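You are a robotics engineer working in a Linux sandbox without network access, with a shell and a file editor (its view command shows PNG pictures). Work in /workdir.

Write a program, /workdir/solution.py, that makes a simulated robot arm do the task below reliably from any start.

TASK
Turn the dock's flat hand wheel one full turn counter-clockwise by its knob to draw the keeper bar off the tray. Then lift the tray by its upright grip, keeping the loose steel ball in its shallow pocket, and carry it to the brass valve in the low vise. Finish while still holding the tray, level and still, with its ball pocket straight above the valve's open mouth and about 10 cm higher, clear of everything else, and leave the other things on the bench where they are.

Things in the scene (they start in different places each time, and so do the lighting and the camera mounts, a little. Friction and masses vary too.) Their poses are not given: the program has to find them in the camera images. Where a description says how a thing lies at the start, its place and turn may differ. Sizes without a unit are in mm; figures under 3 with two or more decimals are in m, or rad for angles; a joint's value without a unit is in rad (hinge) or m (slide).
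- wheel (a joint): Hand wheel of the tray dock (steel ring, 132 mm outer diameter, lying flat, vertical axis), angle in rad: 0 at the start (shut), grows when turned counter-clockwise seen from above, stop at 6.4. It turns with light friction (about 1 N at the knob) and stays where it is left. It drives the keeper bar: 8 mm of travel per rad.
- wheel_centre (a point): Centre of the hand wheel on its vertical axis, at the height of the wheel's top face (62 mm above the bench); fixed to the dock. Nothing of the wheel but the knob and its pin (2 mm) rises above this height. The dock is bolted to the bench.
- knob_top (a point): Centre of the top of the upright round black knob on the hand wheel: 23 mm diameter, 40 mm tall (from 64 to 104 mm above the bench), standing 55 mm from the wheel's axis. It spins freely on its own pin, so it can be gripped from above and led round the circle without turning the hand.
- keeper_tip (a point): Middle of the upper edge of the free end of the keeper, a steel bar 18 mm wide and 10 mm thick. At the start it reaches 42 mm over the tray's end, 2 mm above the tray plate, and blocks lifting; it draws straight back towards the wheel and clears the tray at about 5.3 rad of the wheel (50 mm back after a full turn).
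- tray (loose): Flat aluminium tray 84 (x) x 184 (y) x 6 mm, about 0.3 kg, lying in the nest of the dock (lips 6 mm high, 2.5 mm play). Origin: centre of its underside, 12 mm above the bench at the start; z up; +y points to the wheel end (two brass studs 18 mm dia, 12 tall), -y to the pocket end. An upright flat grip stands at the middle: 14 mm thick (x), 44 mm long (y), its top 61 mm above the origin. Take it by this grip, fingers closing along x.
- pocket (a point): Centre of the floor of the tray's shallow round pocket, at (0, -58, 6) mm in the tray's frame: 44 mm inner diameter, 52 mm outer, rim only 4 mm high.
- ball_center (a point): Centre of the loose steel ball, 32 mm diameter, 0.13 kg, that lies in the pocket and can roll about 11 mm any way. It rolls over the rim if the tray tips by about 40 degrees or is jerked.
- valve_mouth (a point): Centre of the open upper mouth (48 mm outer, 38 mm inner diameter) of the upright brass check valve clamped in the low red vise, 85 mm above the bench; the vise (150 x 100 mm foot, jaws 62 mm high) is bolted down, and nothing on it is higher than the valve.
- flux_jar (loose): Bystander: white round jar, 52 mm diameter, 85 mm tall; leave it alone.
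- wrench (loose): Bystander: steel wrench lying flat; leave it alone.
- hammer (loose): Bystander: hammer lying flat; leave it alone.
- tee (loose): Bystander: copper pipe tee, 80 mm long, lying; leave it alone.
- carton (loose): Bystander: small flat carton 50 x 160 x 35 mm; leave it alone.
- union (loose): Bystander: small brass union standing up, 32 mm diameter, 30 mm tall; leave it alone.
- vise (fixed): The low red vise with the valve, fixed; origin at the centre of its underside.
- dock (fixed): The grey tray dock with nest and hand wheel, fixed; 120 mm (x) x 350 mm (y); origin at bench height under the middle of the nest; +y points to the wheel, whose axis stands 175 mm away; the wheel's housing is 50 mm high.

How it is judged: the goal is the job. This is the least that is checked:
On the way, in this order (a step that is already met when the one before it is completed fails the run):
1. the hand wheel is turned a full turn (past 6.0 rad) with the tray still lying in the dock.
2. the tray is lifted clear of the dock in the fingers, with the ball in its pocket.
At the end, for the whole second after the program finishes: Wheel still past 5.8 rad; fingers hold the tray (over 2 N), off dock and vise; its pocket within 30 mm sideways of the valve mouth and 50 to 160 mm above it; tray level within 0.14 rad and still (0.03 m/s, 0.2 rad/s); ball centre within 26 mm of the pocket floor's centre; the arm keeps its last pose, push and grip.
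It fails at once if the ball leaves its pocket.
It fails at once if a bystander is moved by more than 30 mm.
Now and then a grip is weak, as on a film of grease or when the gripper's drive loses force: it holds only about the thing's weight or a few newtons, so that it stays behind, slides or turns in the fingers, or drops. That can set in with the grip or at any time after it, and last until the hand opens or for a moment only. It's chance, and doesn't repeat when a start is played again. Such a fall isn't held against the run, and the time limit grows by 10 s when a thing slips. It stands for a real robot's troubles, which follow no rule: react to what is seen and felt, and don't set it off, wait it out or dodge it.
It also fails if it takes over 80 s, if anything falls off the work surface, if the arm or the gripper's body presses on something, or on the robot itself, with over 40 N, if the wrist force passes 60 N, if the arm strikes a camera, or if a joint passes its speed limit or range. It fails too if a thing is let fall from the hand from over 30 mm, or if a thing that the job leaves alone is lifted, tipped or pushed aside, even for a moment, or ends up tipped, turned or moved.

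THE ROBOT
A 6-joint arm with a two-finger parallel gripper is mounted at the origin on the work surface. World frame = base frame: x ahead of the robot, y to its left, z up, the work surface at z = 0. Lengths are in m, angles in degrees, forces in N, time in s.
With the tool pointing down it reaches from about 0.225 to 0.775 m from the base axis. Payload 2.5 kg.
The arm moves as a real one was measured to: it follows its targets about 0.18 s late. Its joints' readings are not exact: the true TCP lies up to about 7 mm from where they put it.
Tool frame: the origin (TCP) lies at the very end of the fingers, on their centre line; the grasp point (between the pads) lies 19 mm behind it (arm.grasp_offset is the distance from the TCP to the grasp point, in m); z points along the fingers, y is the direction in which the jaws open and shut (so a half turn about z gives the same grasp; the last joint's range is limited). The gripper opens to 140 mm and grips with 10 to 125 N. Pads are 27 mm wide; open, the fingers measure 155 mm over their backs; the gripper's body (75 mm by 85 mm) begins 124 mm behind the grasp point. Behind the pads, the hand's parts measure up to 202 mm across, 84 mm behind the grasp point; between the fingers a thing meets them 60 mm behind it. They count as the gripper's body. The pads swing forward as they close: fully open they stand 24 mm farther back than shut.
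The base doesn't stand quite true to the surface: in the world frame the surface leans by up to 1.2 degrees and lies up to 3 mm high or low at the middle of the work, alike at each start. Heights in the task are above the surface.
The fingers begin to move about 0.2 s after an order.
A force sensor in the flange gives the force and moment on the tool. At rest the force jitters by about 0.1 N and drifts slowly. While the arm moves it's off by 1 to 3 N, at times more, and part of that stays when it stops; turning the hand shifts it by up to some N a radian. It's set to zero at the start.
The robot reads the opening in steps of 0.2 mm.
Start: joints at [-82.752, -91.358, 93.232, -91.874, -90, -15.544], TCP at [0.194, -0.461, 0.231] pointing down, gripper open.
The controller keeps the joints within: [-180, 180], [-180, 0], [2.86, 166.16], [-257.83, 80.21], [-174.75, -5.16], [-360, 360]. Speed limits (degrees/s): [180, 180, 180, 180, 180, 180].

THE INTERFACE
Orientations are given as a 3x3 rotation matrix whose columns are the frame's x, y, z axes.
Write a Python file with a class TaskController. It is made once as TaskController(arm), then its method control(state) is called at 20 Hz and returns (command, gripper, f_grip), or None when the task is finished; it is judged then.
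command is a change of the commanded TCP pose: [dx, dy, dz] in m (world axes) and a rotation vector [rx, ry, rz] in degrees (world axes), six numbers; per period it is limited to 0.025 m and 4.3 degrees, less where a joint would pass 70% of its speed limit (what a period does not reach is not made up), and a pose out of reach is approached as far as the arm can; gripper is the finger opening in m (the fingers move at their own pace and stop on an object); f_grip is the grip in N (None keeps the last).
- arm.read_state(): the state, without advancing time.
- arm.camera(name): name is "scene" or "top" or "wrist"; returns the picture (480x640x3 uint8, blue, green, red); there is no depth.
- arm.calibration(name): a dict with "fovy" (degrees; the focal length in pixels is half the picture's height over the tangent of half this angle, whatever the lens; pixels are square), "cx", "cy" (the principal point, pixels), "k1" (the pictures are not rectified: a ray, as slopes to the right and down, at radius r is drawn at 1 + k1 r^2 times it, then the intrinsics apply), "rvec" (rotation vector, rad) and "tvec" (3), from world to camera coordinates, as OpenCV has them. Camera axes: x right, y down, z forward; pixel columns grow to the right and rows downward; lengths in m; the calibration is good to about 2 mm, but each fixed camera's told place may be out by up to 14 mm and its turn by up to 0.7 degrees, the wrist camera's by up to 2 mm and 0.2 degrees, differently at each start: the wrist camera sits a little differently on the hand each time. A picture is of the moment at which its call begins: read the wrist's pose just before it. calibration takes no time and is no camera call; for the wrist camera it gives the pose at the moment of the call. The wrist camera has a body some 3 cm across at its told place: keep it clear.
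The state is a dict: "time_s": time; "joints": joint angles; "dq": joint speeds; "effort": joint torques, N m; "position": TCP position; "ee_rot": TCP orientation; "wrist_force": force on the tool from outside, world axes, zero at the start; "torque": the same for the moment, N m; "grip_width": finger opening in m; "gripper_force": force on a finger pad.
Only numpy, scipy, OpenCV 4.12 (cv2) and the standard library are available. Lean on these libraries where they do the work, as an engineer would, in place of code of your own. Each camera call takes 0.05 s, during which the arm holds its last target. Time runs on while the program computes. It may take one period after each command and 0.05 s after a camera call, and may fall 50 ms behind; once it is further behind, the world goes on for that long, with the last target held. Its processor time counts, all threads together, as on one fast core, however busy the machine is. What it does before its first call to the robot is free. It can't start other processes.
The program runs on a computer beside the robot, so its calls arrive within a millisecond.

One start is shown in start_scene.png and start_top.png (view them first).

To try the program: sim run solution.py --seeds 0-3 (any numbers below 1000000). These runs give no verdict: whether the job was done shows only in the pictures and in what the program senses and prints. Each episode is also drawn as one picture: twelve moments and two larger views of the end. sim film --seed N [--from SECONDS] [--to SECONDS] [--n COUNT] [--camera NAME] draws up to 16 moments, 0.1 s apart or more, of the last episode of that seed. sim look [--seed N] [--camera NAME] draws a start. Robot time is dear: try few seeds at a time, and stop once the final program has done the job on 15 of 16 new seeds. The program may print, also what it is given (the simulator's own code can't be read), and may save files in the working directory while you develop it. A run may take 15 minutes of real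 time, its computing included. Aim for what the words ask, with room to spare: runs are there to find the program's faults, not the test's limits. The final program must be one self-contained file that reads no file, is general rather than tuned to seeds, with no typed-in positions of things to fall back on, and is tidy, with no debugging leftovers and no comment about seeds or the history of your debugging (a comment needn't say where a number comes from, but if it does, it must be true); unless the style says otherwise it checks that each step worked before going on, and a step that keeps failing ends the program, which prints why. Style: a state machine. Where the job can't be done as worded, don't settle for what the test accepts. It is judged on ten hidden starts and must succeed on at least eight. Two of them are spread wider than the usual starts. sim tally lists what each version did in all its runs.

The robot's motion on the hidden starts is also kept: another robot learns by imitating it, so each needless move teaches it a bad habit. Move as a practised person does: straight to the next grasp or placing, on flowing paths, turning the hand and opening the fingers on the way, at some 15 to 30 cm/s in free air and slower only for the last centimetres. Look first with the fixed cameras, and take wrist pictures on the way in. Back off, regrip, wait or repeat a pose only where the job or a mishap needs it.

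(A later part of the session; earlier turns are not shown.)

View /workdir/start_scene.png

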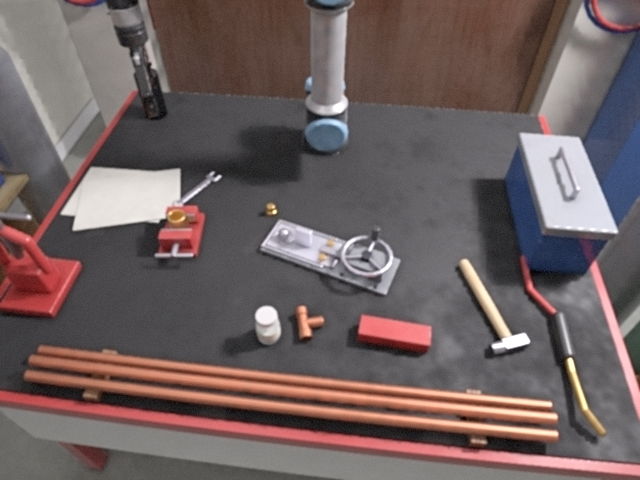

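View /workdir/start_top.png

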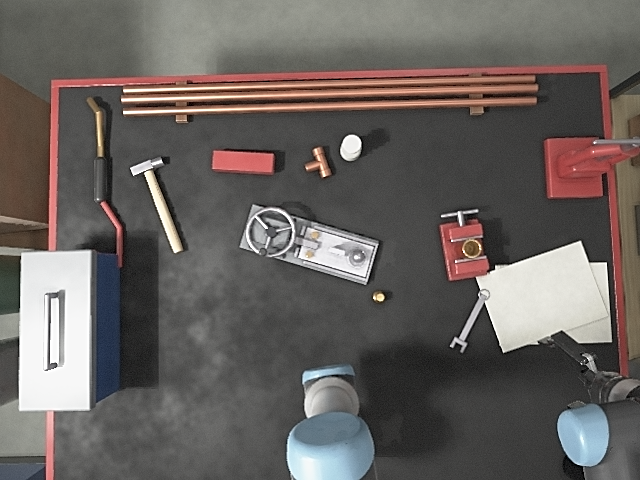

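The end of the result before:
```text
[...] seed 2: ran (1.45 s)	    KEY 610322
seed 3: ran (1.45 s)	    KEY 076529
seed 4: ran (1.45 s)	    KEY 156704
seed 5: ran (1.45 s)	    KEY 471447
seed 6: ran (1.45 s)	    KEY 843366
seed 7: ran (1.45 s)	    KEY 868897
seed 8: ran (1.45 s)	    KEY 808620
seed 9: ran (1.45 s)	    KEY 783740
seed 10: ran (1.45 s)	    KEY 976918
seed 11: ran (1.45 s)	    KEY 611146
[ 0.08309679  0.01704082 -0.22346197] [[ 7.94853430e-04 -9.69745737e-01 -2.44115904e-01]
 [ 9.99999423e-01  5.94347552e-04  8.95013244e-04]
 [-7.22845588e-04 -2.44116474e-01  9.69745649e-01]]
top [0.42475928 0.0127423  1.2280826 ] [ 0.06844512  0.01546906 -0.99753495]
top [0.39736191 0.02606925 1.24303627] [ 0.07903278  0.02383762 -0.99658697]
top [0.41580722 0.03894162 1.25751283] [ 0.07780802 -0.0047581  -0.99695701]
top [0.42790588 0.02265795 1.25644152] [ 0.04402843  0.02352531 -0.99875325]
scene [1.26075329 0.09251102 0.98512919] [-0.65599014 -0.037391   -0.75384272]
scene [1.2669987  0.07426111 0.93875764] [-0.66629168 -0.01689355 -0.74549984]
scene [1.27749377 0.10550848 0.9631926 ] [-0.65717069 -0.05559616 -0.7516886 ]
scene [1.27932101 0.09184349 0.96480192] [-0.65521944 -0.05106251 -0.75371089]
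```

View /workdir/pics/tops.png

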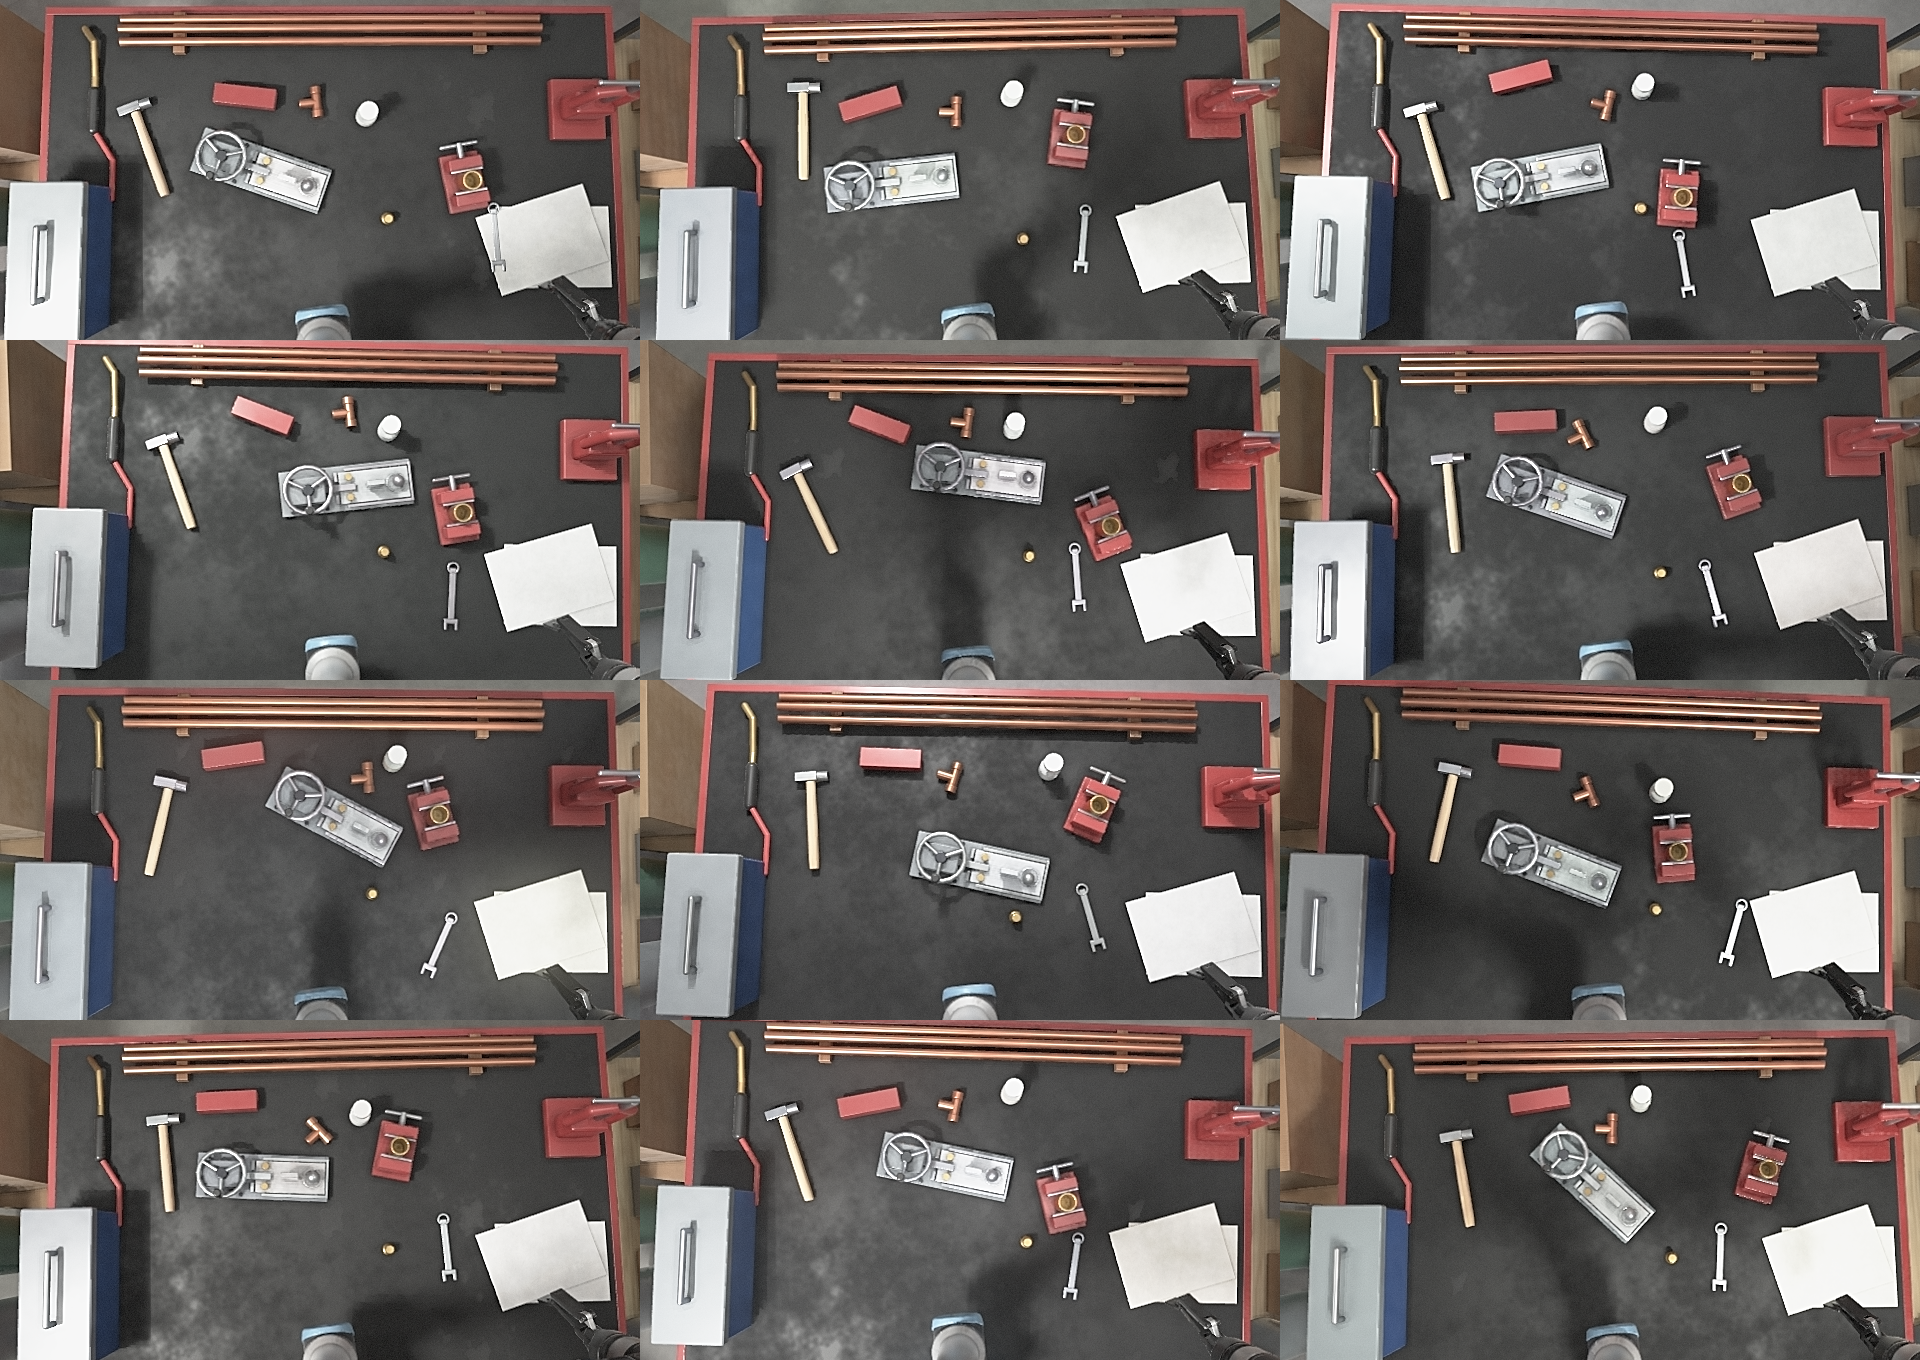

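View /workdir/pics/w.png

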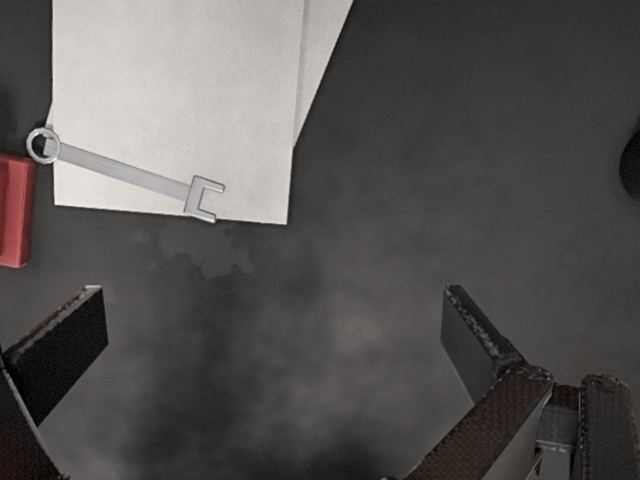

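```bash
cd /workdir; cat > common.py <<'E'
import numpy as np, cv2, pickle
class Cam:
    def __init__(s,c):
        f=240/np.tan(np.radians(c['fovy'])/2)
        s.f=f;s.c=np.array([c['cx'],c['cy']]);s.k=c['k1']
        s.R=cv2.Rodrigues(np.array(c['rvec'],float))[0];s.t=np.array(c['tvec']).ravel();s.C=-s.R.T@s.t
    def project(s,P):
        q=np.asarray(P)@s.R.T+s.t;u=q[...,:2]/q[...,2:];return u*(1+s.k*(u*u).sum(-1,keepdims=True))*s.f+s.c
    def ray(s,p):
        d=(np.asarray(p,float)-s.c)/s.f;u=d.copy()
        for _ in range(6):u=d/(1+s.k*(u*u).sum(-1,keepdims=True))
        return np.concatenate([u,np.ones_like(u[...,:1])],-1)@s.R
    def plane(s,p,z):
        r=s.ray(p);return s.C+r*((z-s.C[2])/r[...,2:])
def ortho(img,cam,x0,x1,y0,y1,z,res):
    X,Y=np.meshgrid(np.arange(x0,x1,res),np.arange(y0,y1,res),indexing='ij')
    p=cam.project(np.stack([X,Y,X*0+z],-1)).astype(np.float32)
    return cv2.remap(img,p[...,0],p[...,1],cv2.INTER_CUBIC)
def load(s): return pickle.load(open(f'data/s{s}.pkl','rb'))
E
python3 - <<'E'
from common import *
rows=[]
for s in (0,3,6,11):
    d=load(s)
    rows.append(np.hstack([ortho(d[n][0],Cam(d[n][1]),.33,.73,-.45,.4,.06,.001) for n in('top','scene')]))
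cv2.imwrite('pics/o.png',np.vstack(rows))
E
```

View /workdir/pics/o.png

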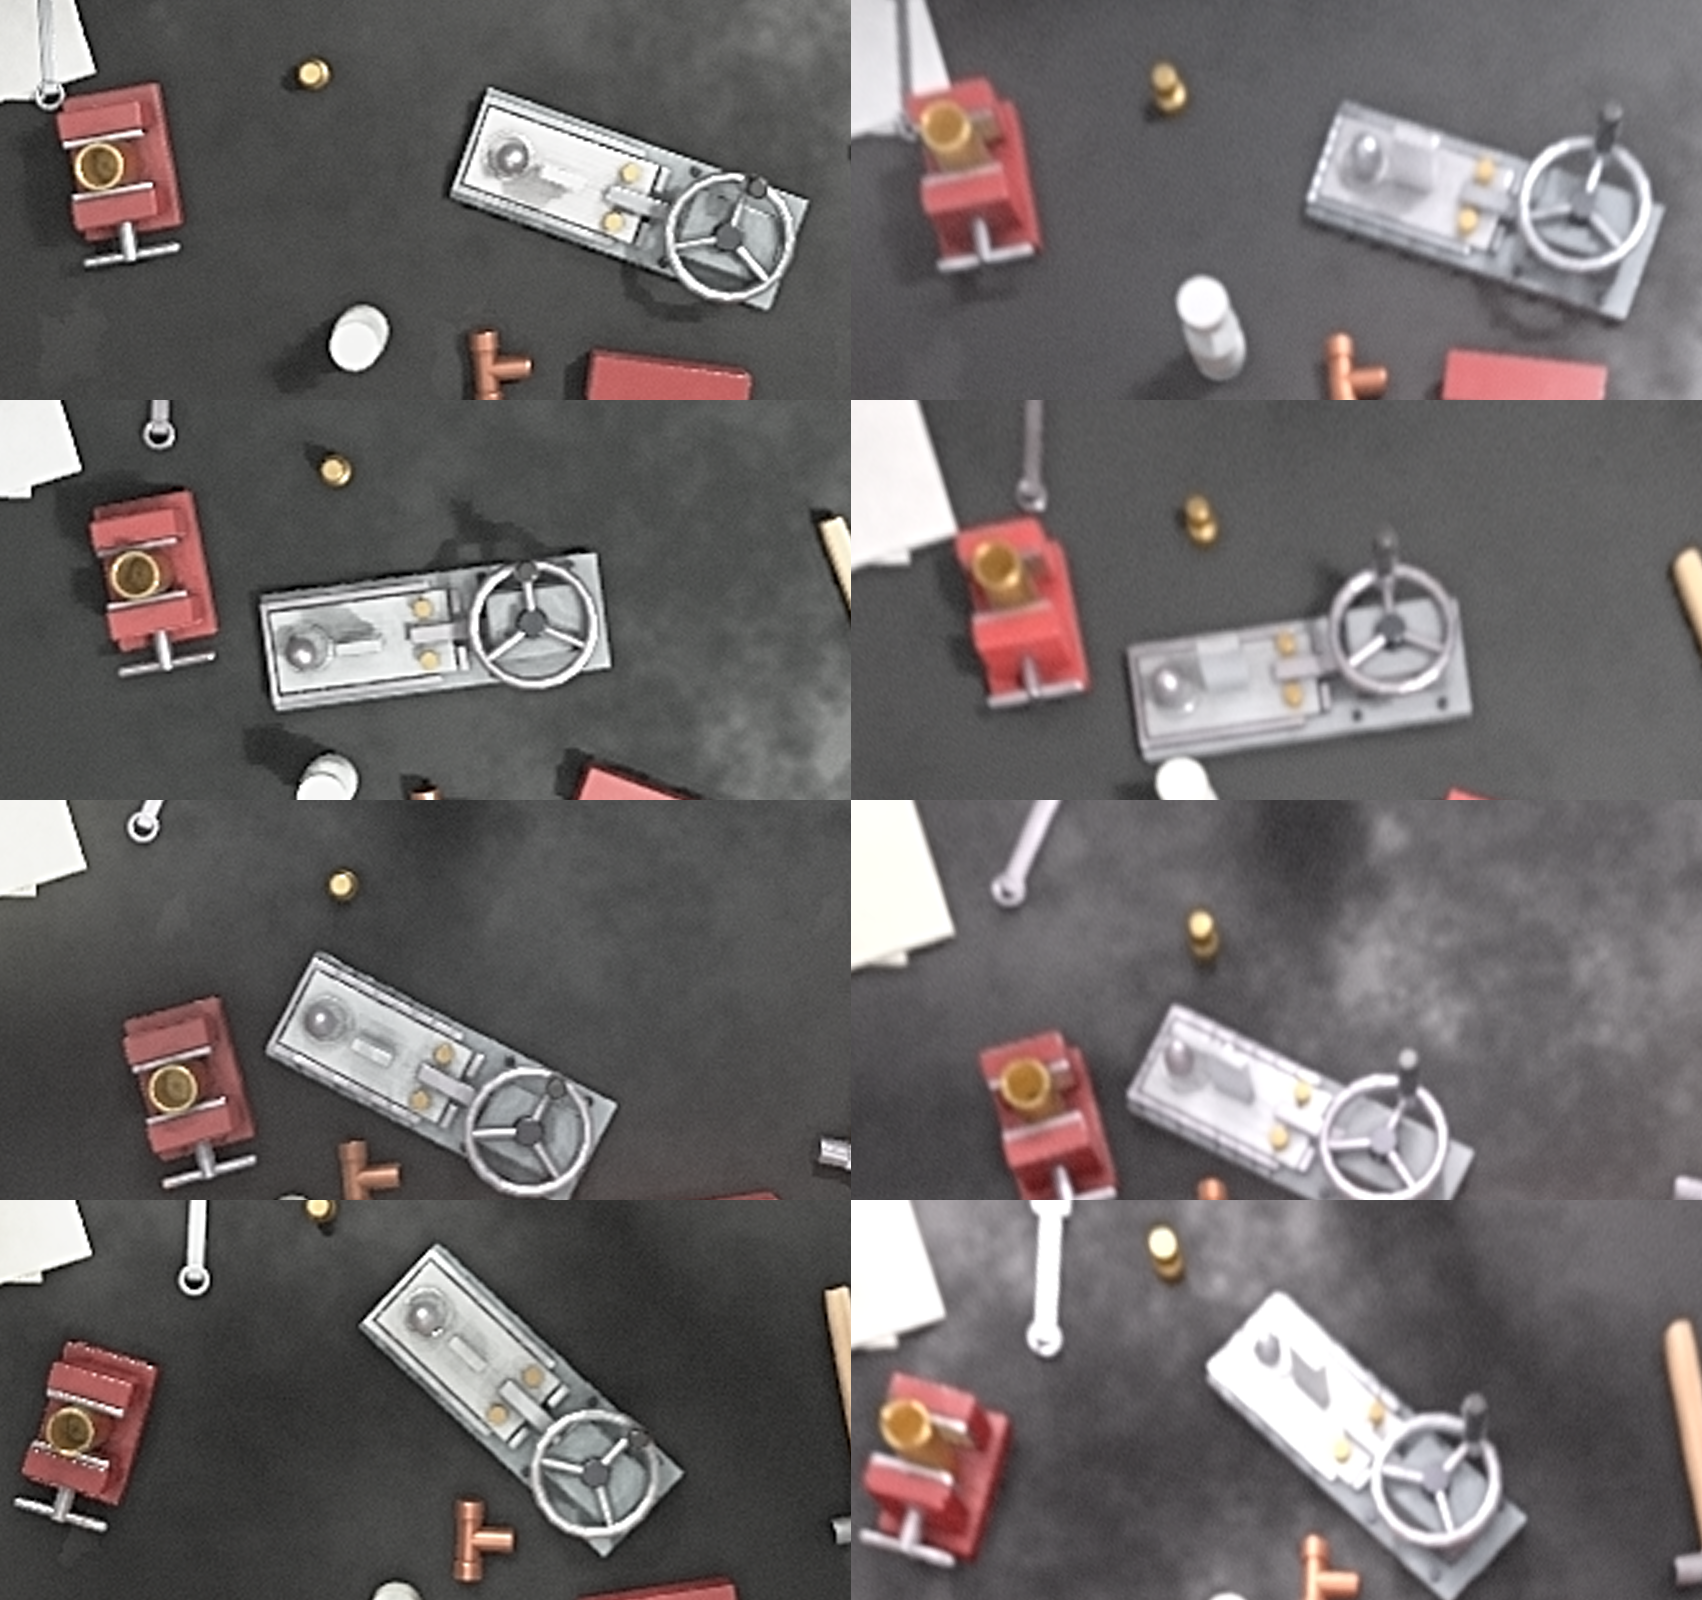

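```bash
cd /workdir; cat > coarse.py <<'E'
from common import *
def annulus(r0,r1,res,size):
    n=int(size/res);g=np.hypot(*np.mgrid[-n:n+1,-n:n+1])*res
    k=np.clip((g-r0)/res+.5,0,1)*np.clip((r1-g)/res+.5,0,1);return (k/k.sum()).astype(np.float32)
def sample(img,cam,P):
    p=cam.project(P).astype(np.float32);sh=p.shape[:-1];p=p.reshape(-1,sh[-1],2)
    o=cv2.remap(img,p[...,0],p[...,1],cv2.INTER_LINEAR,borderMode=cv2.BORDER_REPLICATE);return o.reshape(sh+img.shape[2:])
def survey(img,cam):
    res=.002;x0,y0=.15,-.62
    f=img.astype(np.float32);b,g,r=cv2.split(f)
    brass=np.clip((g-b-0.5*np.abs(r-g))/(r+30),0,.25);red=np.clip((r-2*g+b)/(r+30),0,.3)
    o=lambda im,z:ortho(im,cam,x0,.88,y0,.55,z,res)
    grey=o(f.min(2),.06)
    th=np.minimum(cv2.morphologyEx(grey,cv2.MORPH_TOPHAT,cv2.getStructuringElement(cv2.MORPH_ELLIPSE,(11,11))),60)
    s=cv2.filter2D(th,-1,annulus(.057,.065,res,.08)-.5*annulus(.069,.076,res,.08)-.5*annulus(.044,.053,res,.08))
    i=np.unravel_index(s.argmax(),s.shape);w=np.array([x0+i[0]*res,y0+i[1]*res]);sc=s.max()
    cv2.circle(s,(int(i[1]),int(i[0])),15,0,-1)
    a=np.radians(np.arange(0,360,1.));ey=np.stack([-np.sin(a),np.cos(a)],-1);ex=np.stack([np.cos(a),np.sin(a)],-1)
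    def pts(l,z): 
        l=np.array(l);P=w+l[None,:,:1]*ex[:,None]+l[None,:,1:]*ey[:,None];return np.concatenate([P,P[...,:1]*0+z],-1)
    st=sample(cv2.GaussianBlur(brass,(0,0),1.5),cam,pts([(-.026,-.103),(.026,-.103)],.03)).min(1)
    k=st.argmax()
    v=cv2.filter2D(o(brass,.085),-1,annulus(0,.024,res,.04)-annulus(.028,.036,res,.04)).clip(0)*cv2.filter2D(o(red,.085),-1,annulus(.028,.055,res,.06))
    i=np.unravel_index(v.argmax(),v.shape);vv=np.array([x0+i[0]*res,y0+i[1]*res]);vs=v.max()
    cv2.circle(v,(int(i[1]),int(i[0])),20,0,-1)
    return w,a[k],vv,(sc,s.max(),st.max(),vs,v.max())
if __name__=='__main__':
  import time
  for s in range(12):
    d=load(s);t=time.process_time();w,a,v,q=survey(d['top'][0],Cam(d['top'][1]));print(s,w.round(3),round(np.degrees(a)),v.round(3),np.round(q,3),round(time.process_time()-t,3))
E
python3 coarse.py
```

```text
0 [0.566 0.28 ] 341 [ 0.494 -0.342] [3.4098e+01 1.4850e+01 8.6000e-02 2.5000e-02 1.0000e-03] 0.215
1 [0.478 0.336] 6 [ 0.594 -0.236] [3.5124e+01 1.3592e+01 9.2000e-02 1.9000e-02 1.0000e-03] 0.087
2 [0.494 0.292] 11 [ 0.464 -0.176] [3.3335e+01 1.3534e+01 6.0000e-02 2.4000e-02 4.0000e-03] 0.086
3 [0.554 0.084] 8 [ 0.504 -0.306] [3.2647e+01 1.3621e+01 7.6000e-02 2.5000e-02 1.0000e-03] 0.085
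4 [0.63  0.104] 354 [ 0.478 -0.318] [3.1552e+01 1.2524e+01 7.4000e-02 2.3000e-02 2.0000e-03] 0.085
5 [0.588 0.24 ] 339 [ 0.566 -0.322] [3.2935e+01 1.6403e+01 9.6000e-02 2.5000e-02 1.0000e-03] 0.087
6 [0.66  0.078] 333 [ 0.614 -0.27 ] [3.8902e+01 1.4025e+01 7.7000e-02 2.4000e-02 2.0000e-03] 0.085
7 [0.5   0.102] 350 [ 0.636 -0.286] [3.2603e+01 1.2628e+01 7.1000e-02 2.9000e-02 1.0000e-03] 0.083
8 [0.518 0.238] 341 [ 0.518 -0.174] [3.9787e+01 1.4000e+01 9.4000e-02 2.6000e-02 1.0000e-03] 0.087
9 [0.588 0.294] 356 [ 0.638 -0.164] [3.4742e+01 1.2214e+01 7.2000e-02 2.8000e-02 1.0000e-03] 0.088
10 [0.578 0.17 ] 350 [ 0.47 -0.24] [3.2139e+01 1.3815e+01 7.6000e-02 2.4000e-02 2.0000e-03] 0.088
11 [0.602 0.144] 317 [ 0.558 -0.368] [3.7875e+01 1.4453e+01 9.4000e-02 2.4000e-02 1.0000e-03] 0.086
```

```bash
cd /workdir; (grep -v "^def load" common.py; sed -n '2,/^if __name__/p' coarse.py | head -n -1; cat <<'E'
from scipy.spatial.transform import Rotation as Rot
class TaskController:
    def __init__(s,arm): s.arm=arm;s.g=None;s.log=[];s.pics=[]
    def control(s,st):
        if s.g is None: s.g=s.run(st)
        s.st=st;s.log.append((st,getattr(s,'p',None)))
        try: return next(s.g)
        except StopIteration:
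            pickle.dump((s.log,s.pics,s.info),open('data/e%s.pkl'%s.key,'wb'));print(s.key);return None
    def pic(s):
        st=s.arm.read_state();c=s.arm.calibration('wrist');s.pics.append((s.arm.camera('wrist'),c,st))
    def move(s,P,R,T,w,every=6):
        R0=s.R;rv=Rot.from_matrix(R@R0.T).as_rotvec();n=int(T*20)
        for i in range(1,n+1):
            u=i/n;u=u*u*(3-2*u)
            p=(1-u)**3*P[0]+3*u*(1-u)**2*P[1]+3*u*u*(1-u)*P[2]+u**3*P[3]
            Rn=Rot.from_rotvec(rv*min(1,u*1.3)).as_matrix()@R0
            c=np.r_[p-s.p,np.degrees(Rot.from_matrix(Rn@s.R.T).as_rotvec())];s.p=p;s.R=Rn
            if i%every==0:s.pic()
            yield c,w,20
    def run(s,st):
        s.p=st['position'].copy();s.R=st['ee_rot'].copy()
        c=s.arm.calibration('top');s.key='%06d'%(int(abs(c['tvec'][0])*1e8)%1000000)
        w,a,v,_=survey(s.arm.camera('top'),Cam(c));s.info=(w,a,v)
        ex=np.array([np.cos(a),np.sin(a),0]);ey=np.array([-np.sin(a),np.cos(a),0]);Z=np.array([0,0,1.])
        R=np.stack([-ey,-ex,-Z],1);W=np.r_[w,0];K=W-.055*ex
        yield from s.move([s.p,np.r_[v[0]-.08,v[1]-.05,.25],K+.30*Z-.06*ey,K+.125*Z],R,3.5,.06)
        for i in range(10): yield np.zeros(6),.06,20
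        s.pic()
        G=W-.175*ey
        yield from s.move([s.p,s.p+.03*Z,G+.17*Z,G+.095*Z],R,1.5,.05)
        for i in range(10): yield np.zeros(6),.05,20
        s.pic()
E
) > explore.py; sim run explore.py --seeds 0-1; python3 - <<'E'
from common import *
L,P,I=pickle.load(open('data/e841786.pkl','rb'))
print(len(P))
for p in P: print(round(p[2]['time_s'],2),p[2]['position'].round(3))
ims=[p[0] for p in P][2:18];ims+=[ims[0]*0]*(16-len(ims))
cv2.imwrite('pics/e.png',cv2.resize(np.vstack([np.hstack(ims[i:i+4]) for i in range(0,16,4)]),None,fx=.75,fy=.75,interpolation=cv2.INTER_AREA))
for st,p in L[:60]: print(round(st['time_s'],3),st['position'].round(4),None if p is None else p.round(4),st['wrist_force'].round(1),st['grip_width'])
E
```

View /workdir/pics/e.png

```text
seed 0: ran (8.3 s, 0.05 s of it while the program computed)
  peaks (forces smoothed over 0.04 s; joint_speed as a share of its limit): {'wrist_N': 2.05, 'joint_speed': 0.45}
  printed:
    841786
seed 1: ran (8.31 s, 0.06 s of it while the program computed)
  peaks (forces smoothed over 0.04 s; joint_speed as a share of its limit): {'wrist_N': 1.98, 'joint_speed': 0.36}
  printed:
    562578
seed 0 drawn, picture: /workdir/pics/film_16_0.png
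seed 1 drawn, picture: /workdir/pics/film_16_1.png
2 run
18
0.35 [ 0.196 -0.46   0.231]
0.7 [ 0.216 -0.452  0.233]
1.05 [ 0.255 -0.424  0.237]
1.4 [ 0.306 -0.366  0.244]
1.75 [ 0.359 -0.274  0.25 ]
2.1 [ 0.407 -0.153  0.252]
2.45 [ 0.446 -0.021  0.247]
2.8 [0.475 0.102 0.232]
3.15 [0.494 0.197 0.207]
3.5 [0.505 0.258 0.175]
3.85 [0.511 0.287 0.145]
4.65 [0.514 0.298 0.125]
4.95 [0.514 0.298 0.126]
5.3 [0.514 0.283 0.138]
5.65 [0.513 0.224 0.148]
6.0 [0.511 0.151 0.137]
6.35 [0.509 0.118 0.108]
6.95 [0.509 0.115 0.095]
0.0 [ 0.1937 -0.461   0.2312] None [0. 0. 0.] 0.140056
0.15 [ 0.1937 -0.461   0.2312] [ 0.1941 -0.4608  0.2312] [-0.1  0.1 -0.1] 0.140056
0.2 [ 0.1938 -0.4609  0.2312] [ 0.1953 -0.4604  0.2313] [-0.6  0.  -0.3] 0.140056
0.25 [ 0.194  -0.4609  0.2312] [ 0.1972 -0.4598  0.2315] [-0.4 -0.3 -0.2] 0.140056
0.3 [ 0.1946 -0.4607  0.2313] [ 0.1999 -0.4589  0.2317] [-0.9 -0.5  0.1] 0.140056
0.35 [ 0.1958 -0.4603  0.2314] [ 0.2032 -0.4576  0.232 ] [-0.7  0.4 -0. ] 0.130052
0.45 [ 0.1994 -0.459   0.2317] [ 0.2072 -0.4559  0.2324] [-0.2 -0.2 -0.1] 0.105124
0.5 [ 0.2013 -0.4583  0.2319] [ 0.2119 -0.4539  0.2328] [-0.8 -0.4 -0.4] 0.09266
0.55 [ 0.2039 -0.4573  0.2321] [ 0.2171 -0.4513  0.2333] [-1.1 -0.3 -1.2] 0.080196
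0.6 [ 0.2071 -0.4559  0.2324] [ 0.2228 -0.4482  0.2339] [-1.3 -0.7 -0.5] 0.067732
0.65 [ 0.2112 -0.454   0.2327] [ 0.229  -0.4445  0.2346] [-1.   0.6  0.2] 0.060352
0.7 [ 0.2159 -0.4517  0.2332] [ 0.2357 -0.4401  0.2353] [-1.6 -0.6 -0.3] 0.060024
0.8 [ 0.2262 -0.4459  0.2343] [ 0.2428 -0.435   0.236 ] [-0.3  0.3 -0.3] 0.060024
0.85 [ 0.2307 -0.4432  0.2348] [ 0.2502 -0.4291  0.2369] [-0.2 -1.5  0. ] 0.060024
0.9 [ 0.2358 -0.4398  0.2353] [ 0.258  -0.4224  0.2378] [-1.  -1.1 -0.5] 0.060024
0.95 [ 0.2417 -0.4355  0.2359] [ 0.266  -0.4148  0.2387] [-1.  -1.8 -0.7] 0.060024
1.0 [ 0.2483 -0.4303  0.2366] [ 0.2743 -0.4063  0.2397] [-0.2 -0.6 -1.1] 0.060024
1.05 [ 0.2555 -0.4241  0.2374] [ 0.2827 -0.3968  0.2408] [-0.2 -0.8 -0.2] 0.060024
1.15 [ 0.2701 -0.4102  0.2392] [ 0.2913 -0.3863  0.2419] [ 1.7  0.1 -0.1] 0.060024
1.2 [ 0.2761 -0.4039  0.24  ] [ 0.3001 -0.3748  0.2429] [ 1.1 -0.  -0.8] 0.060024
1.25 [ 0.2825 -0.3966  0.2407] [ 0.3088 -0.3623  0.2441] [-0.3 -1.4 -0.1] 0.060024
1.3 [ 0.2898 -0.3879  0.2416] [ 0.3177 -0.3488  0.2452] [-1.1 -1.5 -0.5] 0.060024
1.35 [ 0.2977 -0.3777  0.2426] [ 0.3265 -0.3343  0.2462] [-0.1 -0.5 -1.9] 0.060024
1.4 [ 0.306  -0.3663  0.2436] [ 0.3353 -0.3188  0.2473] [ 0.7  0.6 -0.8] 0.060024
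1.5 [ 0.3222 -0.3417  0.2457] [ 0.344  -0.3024  0.2483] [2.2 1.7 0. ] 0.060024
1.55 [ 0.3285 -0.3311  0.2465] [ 0.3527 -0.285   0.2492] [ 0.8 -0.7 -0. ] 0.060024
1.6 [ 0.3353 -0.3193  0.2472] [ 0.3612 -0.2668  0.2501] [ 1.  -0.5 -0.2] 0.060024
1.65 [ 0.3427 -0.3056  0.248 ] [ 0.3696 -0.2479  0.2508] [ 1.6 -0.6  0.8] 0.060024
1.7 [ 0.3507 -0.2903  0.2488] [ 0.3778 -0.2282  0.2515] [ 1.3 -1.7 -0.4] 0.060024
1.75 [ 0.3589 -0.2736  0.2496] [ 0.3858 -0.2078  0.252 ] [ 1.4 -0.4 -0.9] 0.060024
1.85 [ 0.3743 -0.2392  0.2511] [ 0.3936 -0.1869  0.2523] [ 3.7  0.2 -0.6] 0.060024
1.9 [ 0.3801 -0.2248  0.2515] [ 0.4012 -0.1655  0.2524] [ 2.4 -2.3 -0.1] 0.060024
1.95 [ 0.3863 -0.2093  0.2518] [ 0.4086 -0.1437  0.2523] [ 3.6 -2.1 -0.9] 0.060024
2.0 [ 0.393  -0.1919  0.2521] [ 0.4157 -0.1216  0.2521] [ 1.9 -2.4  0.2] 0.060024
2.05 [ 0.4001 -0.1729  0.2521] [ 0.4226 -0.0993  0.2515] [ 4.1 -1.9  0.2] 0.060024
2.1 [ 0.4072 -0.1528  0.2521] [ 0.4291 -0.0769  0.2508] [ 2.  -1.9  1.1] 0.060024
2.2 [ 0.4201 -0.1129  0.2516] [ 0.4354 -0.0546  0.2497] [ 1.4 -0.   0. ] 0.060024
2.25 [ 0.4249 -0.0966  0.2512] [ 0.4415 -0.0324  0.2484] [ 3.  -2.3  1.1] 0.060024
2.3 [ 0.4299 -0.0796  0.2506] [ 0.4472 -0.0104  0.2468] [ 2.4 -1.1  0.9] 0.060024
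2.35 [ 0.4353 -0.0611  0.2497] [0.4526 0.0113 0.2449] [ 3.  -2.6 -0.6] 0.060024
2.4 [ 0.4409 -0.0414  0.2486] [0.4578 0.0326 0.2427] [ 3.1 -2.3 -1.2] 0.060024
2.45 [ 0.4464 -0.0209  0.2472] [0.4627 0.0533 0.2402] [ 2.9 -0.9 -0.5] 0.060024
2.55 [0.4561 0.0183 0.2437] [0.4673 0.0735 0.2373] [ 3.8 -0.4 -0.4] 0.060024
2.6 [0.4596 0.0339 0.2421] [0.4716 0.0929 0.2342] [ 2.7 -3.6 -0.3] 0.060024
2.65 [0.4633 0.0498 0.2402] [0.4756 0.1117 0.2308] [ 3.8 -2.9  0. ] 0.060024
2.7 [0.4672 0.0666 0.2379] [0.4794 0.1296 0.227 ] [ 3.5 -1.5 -1.3] 0.060024
2.75 [0.4712 0.084  0.2352] [0.4829 0.1466 0.223 ] [ 4.5 -1.3 -1.4] 0.060024
2.8 [0.4751 0.1016 0.2321] [0.4862 0.1627 0.2188] [ 5.1 -2.6 -1.7] 0.060024
2.9 [0.4817 0.1342 0.2253] [0.4892 0.1778 0.2142] [ 5.  -2.  -0.1] 0.060024
2.95 [0.484  0.1468 0.2223] [0.492  0.192  0.2095] [ 4.5 -2.7  0.7] 0.060024
3.0 [0.4865 0.1592 0.2191] [0.4946 0.2051 0.2045] [ 3.3 -5.2  0.6] 0.060024
3.05 [0.4891 0.172  0.2153] [0.4969 0.2172 0.1994] [ 4.2 -4.3  1. ] 0.060024
3.1 [0.4916 0.1848 0.2112] [0.4991 0.2283 0.1942] [ 5.2 -1.5  0.7] 0.060024
3.15 [0.4941 0.1973 0.2067] [0.501  0.2384 0.1888] [ 4.7 -2.4 -0.6] 0.060024
3.25 [0.4981 0.2196 0.1973] [0.5028 0.2474 0.1834] [ 4.6 -2.2 -0.1] 0.060024
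3.3 [0.4995 0.2278 0.1934] [0.5044 0.2556 0.178 ] [ 4.2 -3.3 -0.6] 0.060024
3.35 [0.5011 0.2357 0.1894] [0.5058 0.2628 0.1726] [ 3.8 -4.3  0.6] 0.060024
3.4 [0.5026 0.2435 0.1849] [0.5071 0.2691 0.1672] [ 3.4 -3.3  0.8] 0.060024
3.45 [0.504  0.251  0.1801] [0.5083 0.2746 0.162 ] [ 3.8 -2.6  1.2] 0.060024
3.5 [0.5054 0.258  0.1751] [0.5093 0.2793 0.1569] [ 4.9 -2.  -0.7] 0.060024
```

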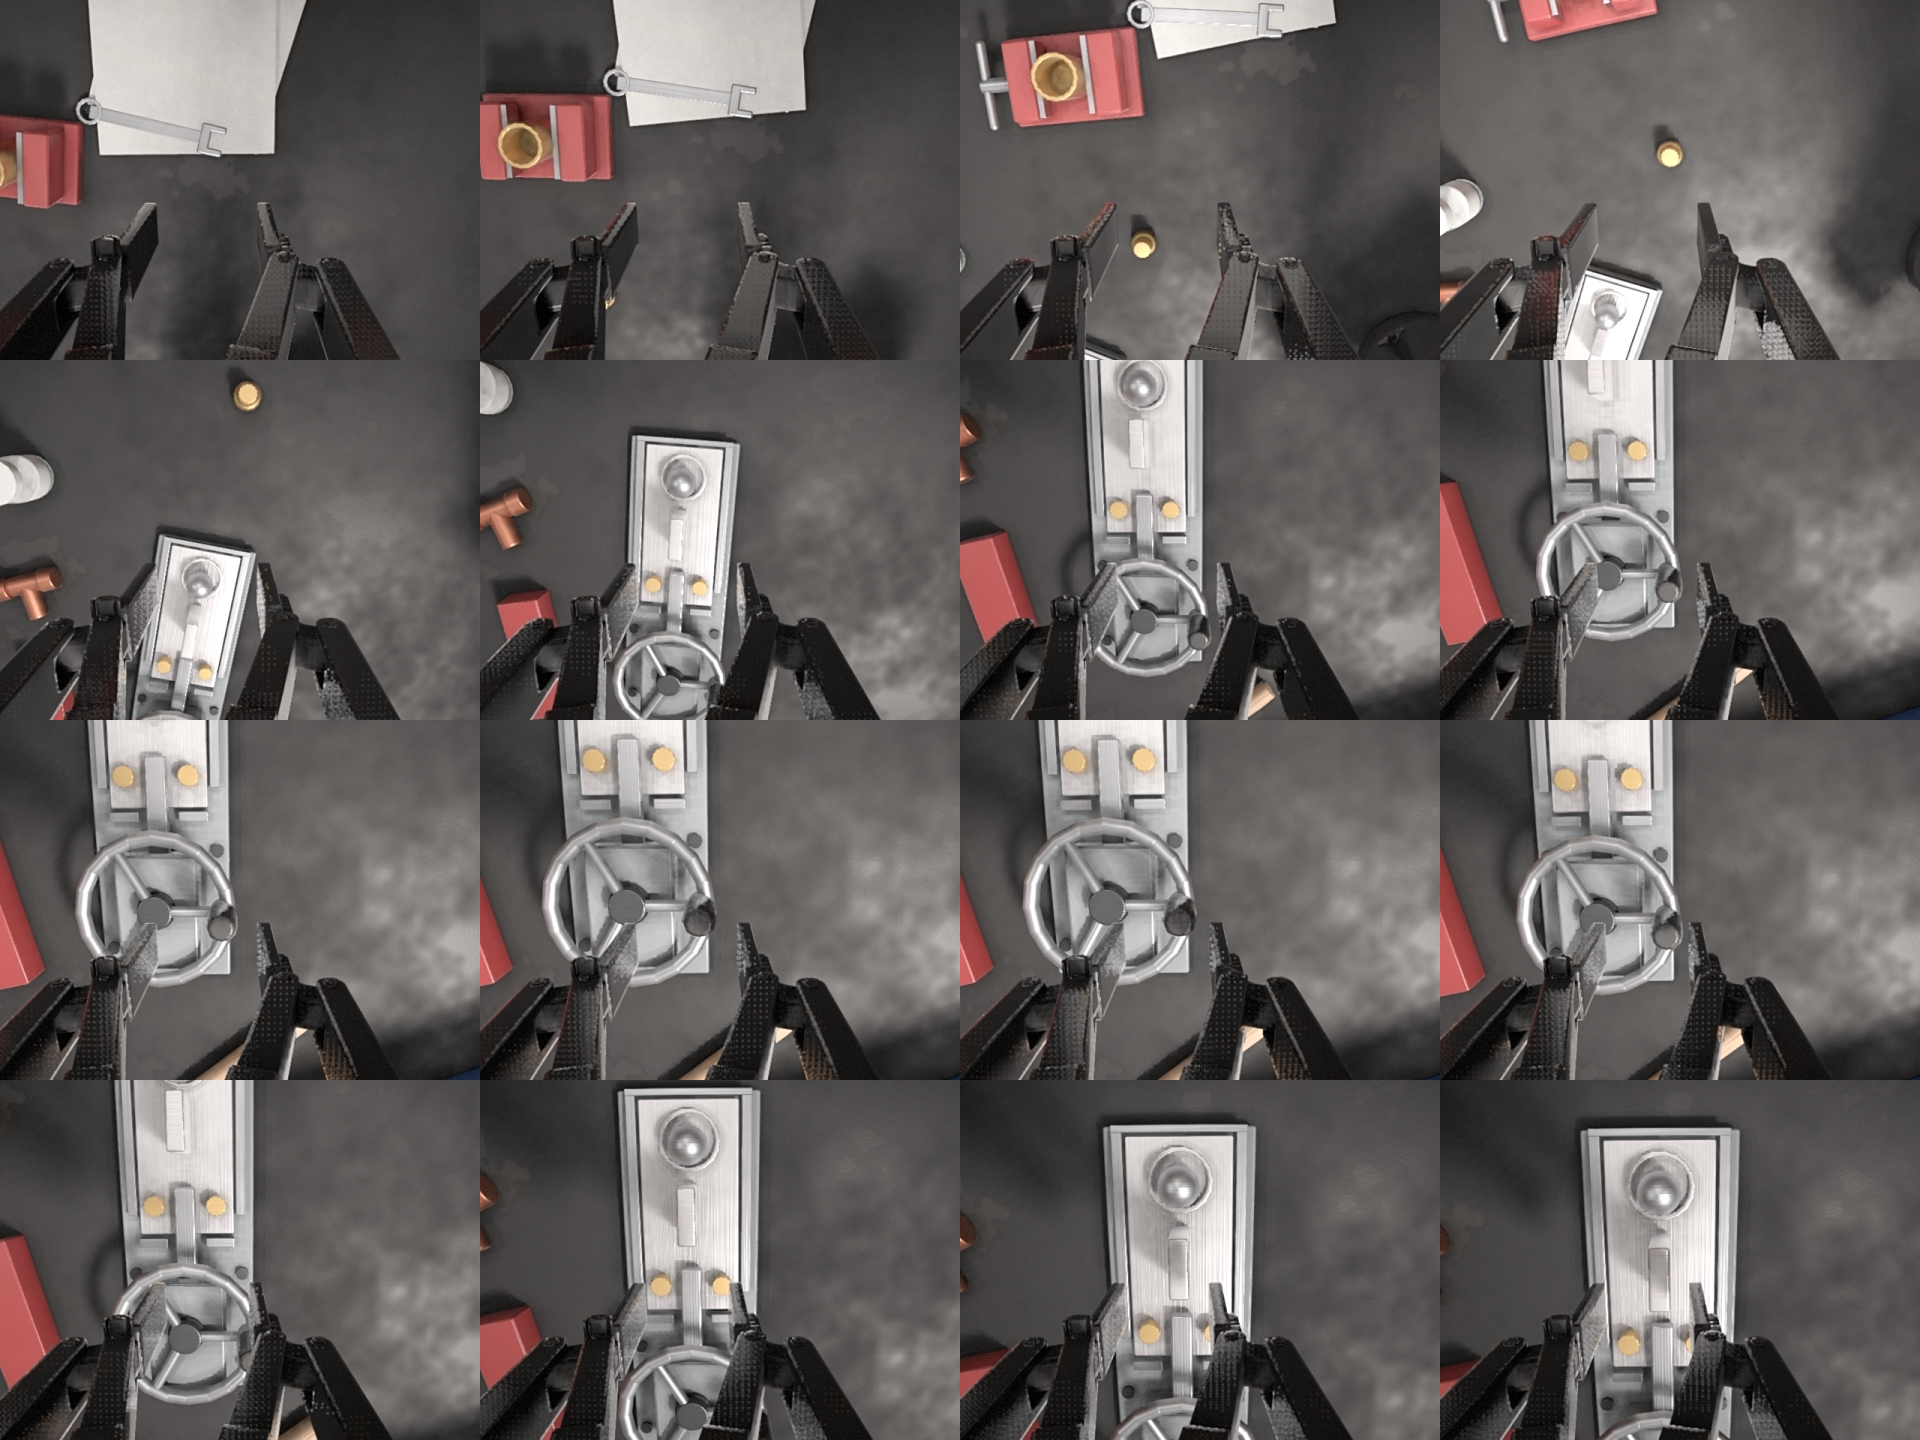

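```bash
cd /workdir; python3 - <<'E'
from common import *
rows=[]
for k in('841786','562578'):
    L,P,I=pickle.load(open(f'data/e{k}.pkl','rb'))
    rows.append(np.hstack([P[i][0] for i in(9,11,17)]))
cv2.imwrite('pics/e.png',np.vstack(rows))
for k in('841786','562578'):
    L,P,I=pickle.load(open(f'data/e{k}.pkl','rb'))
    print(I)
    obs=[]
    for i,(im,c,st) in enumerate(P):
        cam=Cam(c);b,g,r=cv2.split(cv2.GaussianBlur(im,(0,0),.8).astype(np.float32))
        br=(g-b-0.5*np.abs(r-g))/(r+30)
        n,lab,s,ce=cv2.connectedComponentsWithStats((br>.06).astype(np.uint8))
        out=[(cam.plane(ce[j],.03)[:2].round(4).tolist(),s[j,4]) for j in range(1,n) if s[j,4]>150]
        print(i,st['position'].round(3),out)
E
```

View /workdir/pics/e.png

```text
(array([0.566, 0.28 ]), np.float64(5.951572749300664), array([ 0.494, -0.342]))
0 [ 0.196 -0.46   0.231] []
1 [ 0.216 -0.452  0.233] []
2 [ 0.255 -0.424  0.237] [([0.4887, -0.3392], np.int32(561))]
3 [ 0.306 -0.366  0.244] [([0.5098, -0.3358], np.int32(3061))]
4 [ 0.359 -0.274  0.25 ] [([0.5076, -0.3474], np.int32(3187)), ([0.3929, -0.1577], np.int32(1067))]
5 [ 0.407 -0.153  0.252] [([0.3962, -0.1532], np.int32(1027))]
6 [ 0.446 -0.021  0.247] [([0.3998, -0.1477], np.int32(1268)), ([0.5455, 0.1627], np.int32(346)), ([0.4945, 0.1799], np.int32(323))]
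7 [0.475 0.102 0.232] [([0.548, 0.1637], np.int32(390)), ([0.4965, 0.1809], np.int32(364))]
8 [0.494 0.197 0.207] [([0.5495, 0.1638], np.int32(460)), ([0.498, 0.1811], np.int32(430))]
9 [0.505 0.258 0.175] [([0.4984, 0.1807], np.int32(561)), ([0.5502, 0.1634], np.int32(577))]
10 [0.511 0.287 0.145] [([0.4987, 0.1805], np.int32(688)), ([0.5504, 0.1633], np.int32(739))]
11 [0.514 0.298 0.125] [([0.4987, 0.1805], np.int32(794)), ([0.5504, 0.1633], np.int32(866))]
12 [0.514 0.298 0.126] [([0.4987, 0.1804], np.int32(794)), ([0.5504, 0.1632], np.int32(864))]
13 [0.514 0.283 0.138] [([0.5503, 0.1632], np.int32(761)), ([0.4986, 0.1804], np.int32(710))]
14 [0.513 0.224 0.148] [([0.5497, 0.1637], np.int32(631)), ([0.4979, 0.1812], np.int32(605))]
15 [0.511 0.151 0.137] [([0.5485, 0.1641], np.int32(647)), ([0.4972, 0.1811], np.int32(567))]
16 [0.509 0.118 0.108] [([0.5479, 0.1641], np.int32(758)), ([0.5021, 0.1805], np.int32(152))]
17 [0.509 0.115 0.095] [([0.5478, 0.1641], np.int32(822))]
(array([0.478, 0.336]), np.float64(0.10471975511965978), array([ 0.594, -0.236]))
0 [ 0.197 -0.459  0.231] []
1 [ 0.225 -0.442  0.233] []
2 [ 0.278 -0.398  0.237] []
3 [ 0.337 -0.324  0.244] [([0.3423, -0.141], np.int32(933))]
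4 [ 0.388 -0.221  0.25 ] [([0.6347, -0.2568], np.int32(2824)), ([0.3459, -0.1376], np.int32(956))]
5 [ 0.421 -0.097  0.252] [([0.3492, -0.133], np.int32(960)), ([0.4727, 0.1999], np.int32(253))]
6 [0.437 0.032 0.247] [([0.3513, -0.1275], np.int32(1127)), ([0.6805, 0.0632], np.int32(172)), ([0.4748, 0.204], np.int32(338))]
7 [0.439 0.148 0.232] [([0.5307, 0.2107], np.int32(383)), ([0.4768, 0.2051], np.int32(360))]
8 [0.434 0.236 0.206] [([0.5323, 0.2109], np.int32(454)), ([0.4781, 0.2056], np.int32(402)), ([0.5221, 0.4464], np.int32(323))]
9 [0.428 0.292 0.175] [([0.5332, 0.2109], np.int32(557)), ([0.4789, 0.2054], np.int32(491)), ([0.6458, 0.4458], np.int32(269))]
10 [0.425 0.32  0.145] [([0.5335, 0.2109], np.int32(702)), ([0.479, 0.2053], np.int32(621)), ([0.6202, 0.4486], np.int32(633))]
11 [0.423 0.33  0.125] [([0.5337, 0.2109], np.int32(845)), ([0.4793, 0.2052], np.int32(744)), ([0.6079, 0.4482], np.int32(591))]
12 [0.423 0.33  0.126] [([0.5337, 0.2108], np.int32(834)), ([0.4793, 0.2051], np.int32(729)), ([0.6044, 0.4485], np.int32(1053))]
13 [0.429 0.317 0.138] [([0.5336, 0.2107], np.int32(738)), ([0.4791, 0.2053], np.int32(620)), ([0.6206, 0.4488], np.int32(733))]
14 [0.453 0.263 0.148] [([0.5326, 0.211], np.int32(599)), ([0.4783, 0.2055], np.int32(543)), ([0.5192, 0.4417], np.int32(155))]
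15 [0.482 0.196 0.137] [([0.5312, 0.211], np.int32(626)), ([0.4769, 0.2056], np.int32(561))]
16 [0.495 0.165 0.108] [([0.5278, 0.2102], np.int32(480)), ([0.4765, 0.2053], np.int32(689))]
17 [0.496 0.162 0.095] [([0.5279, 0.2113], np.int32(529)), ([0.4764, 0.2054], np.int32(757))]
```

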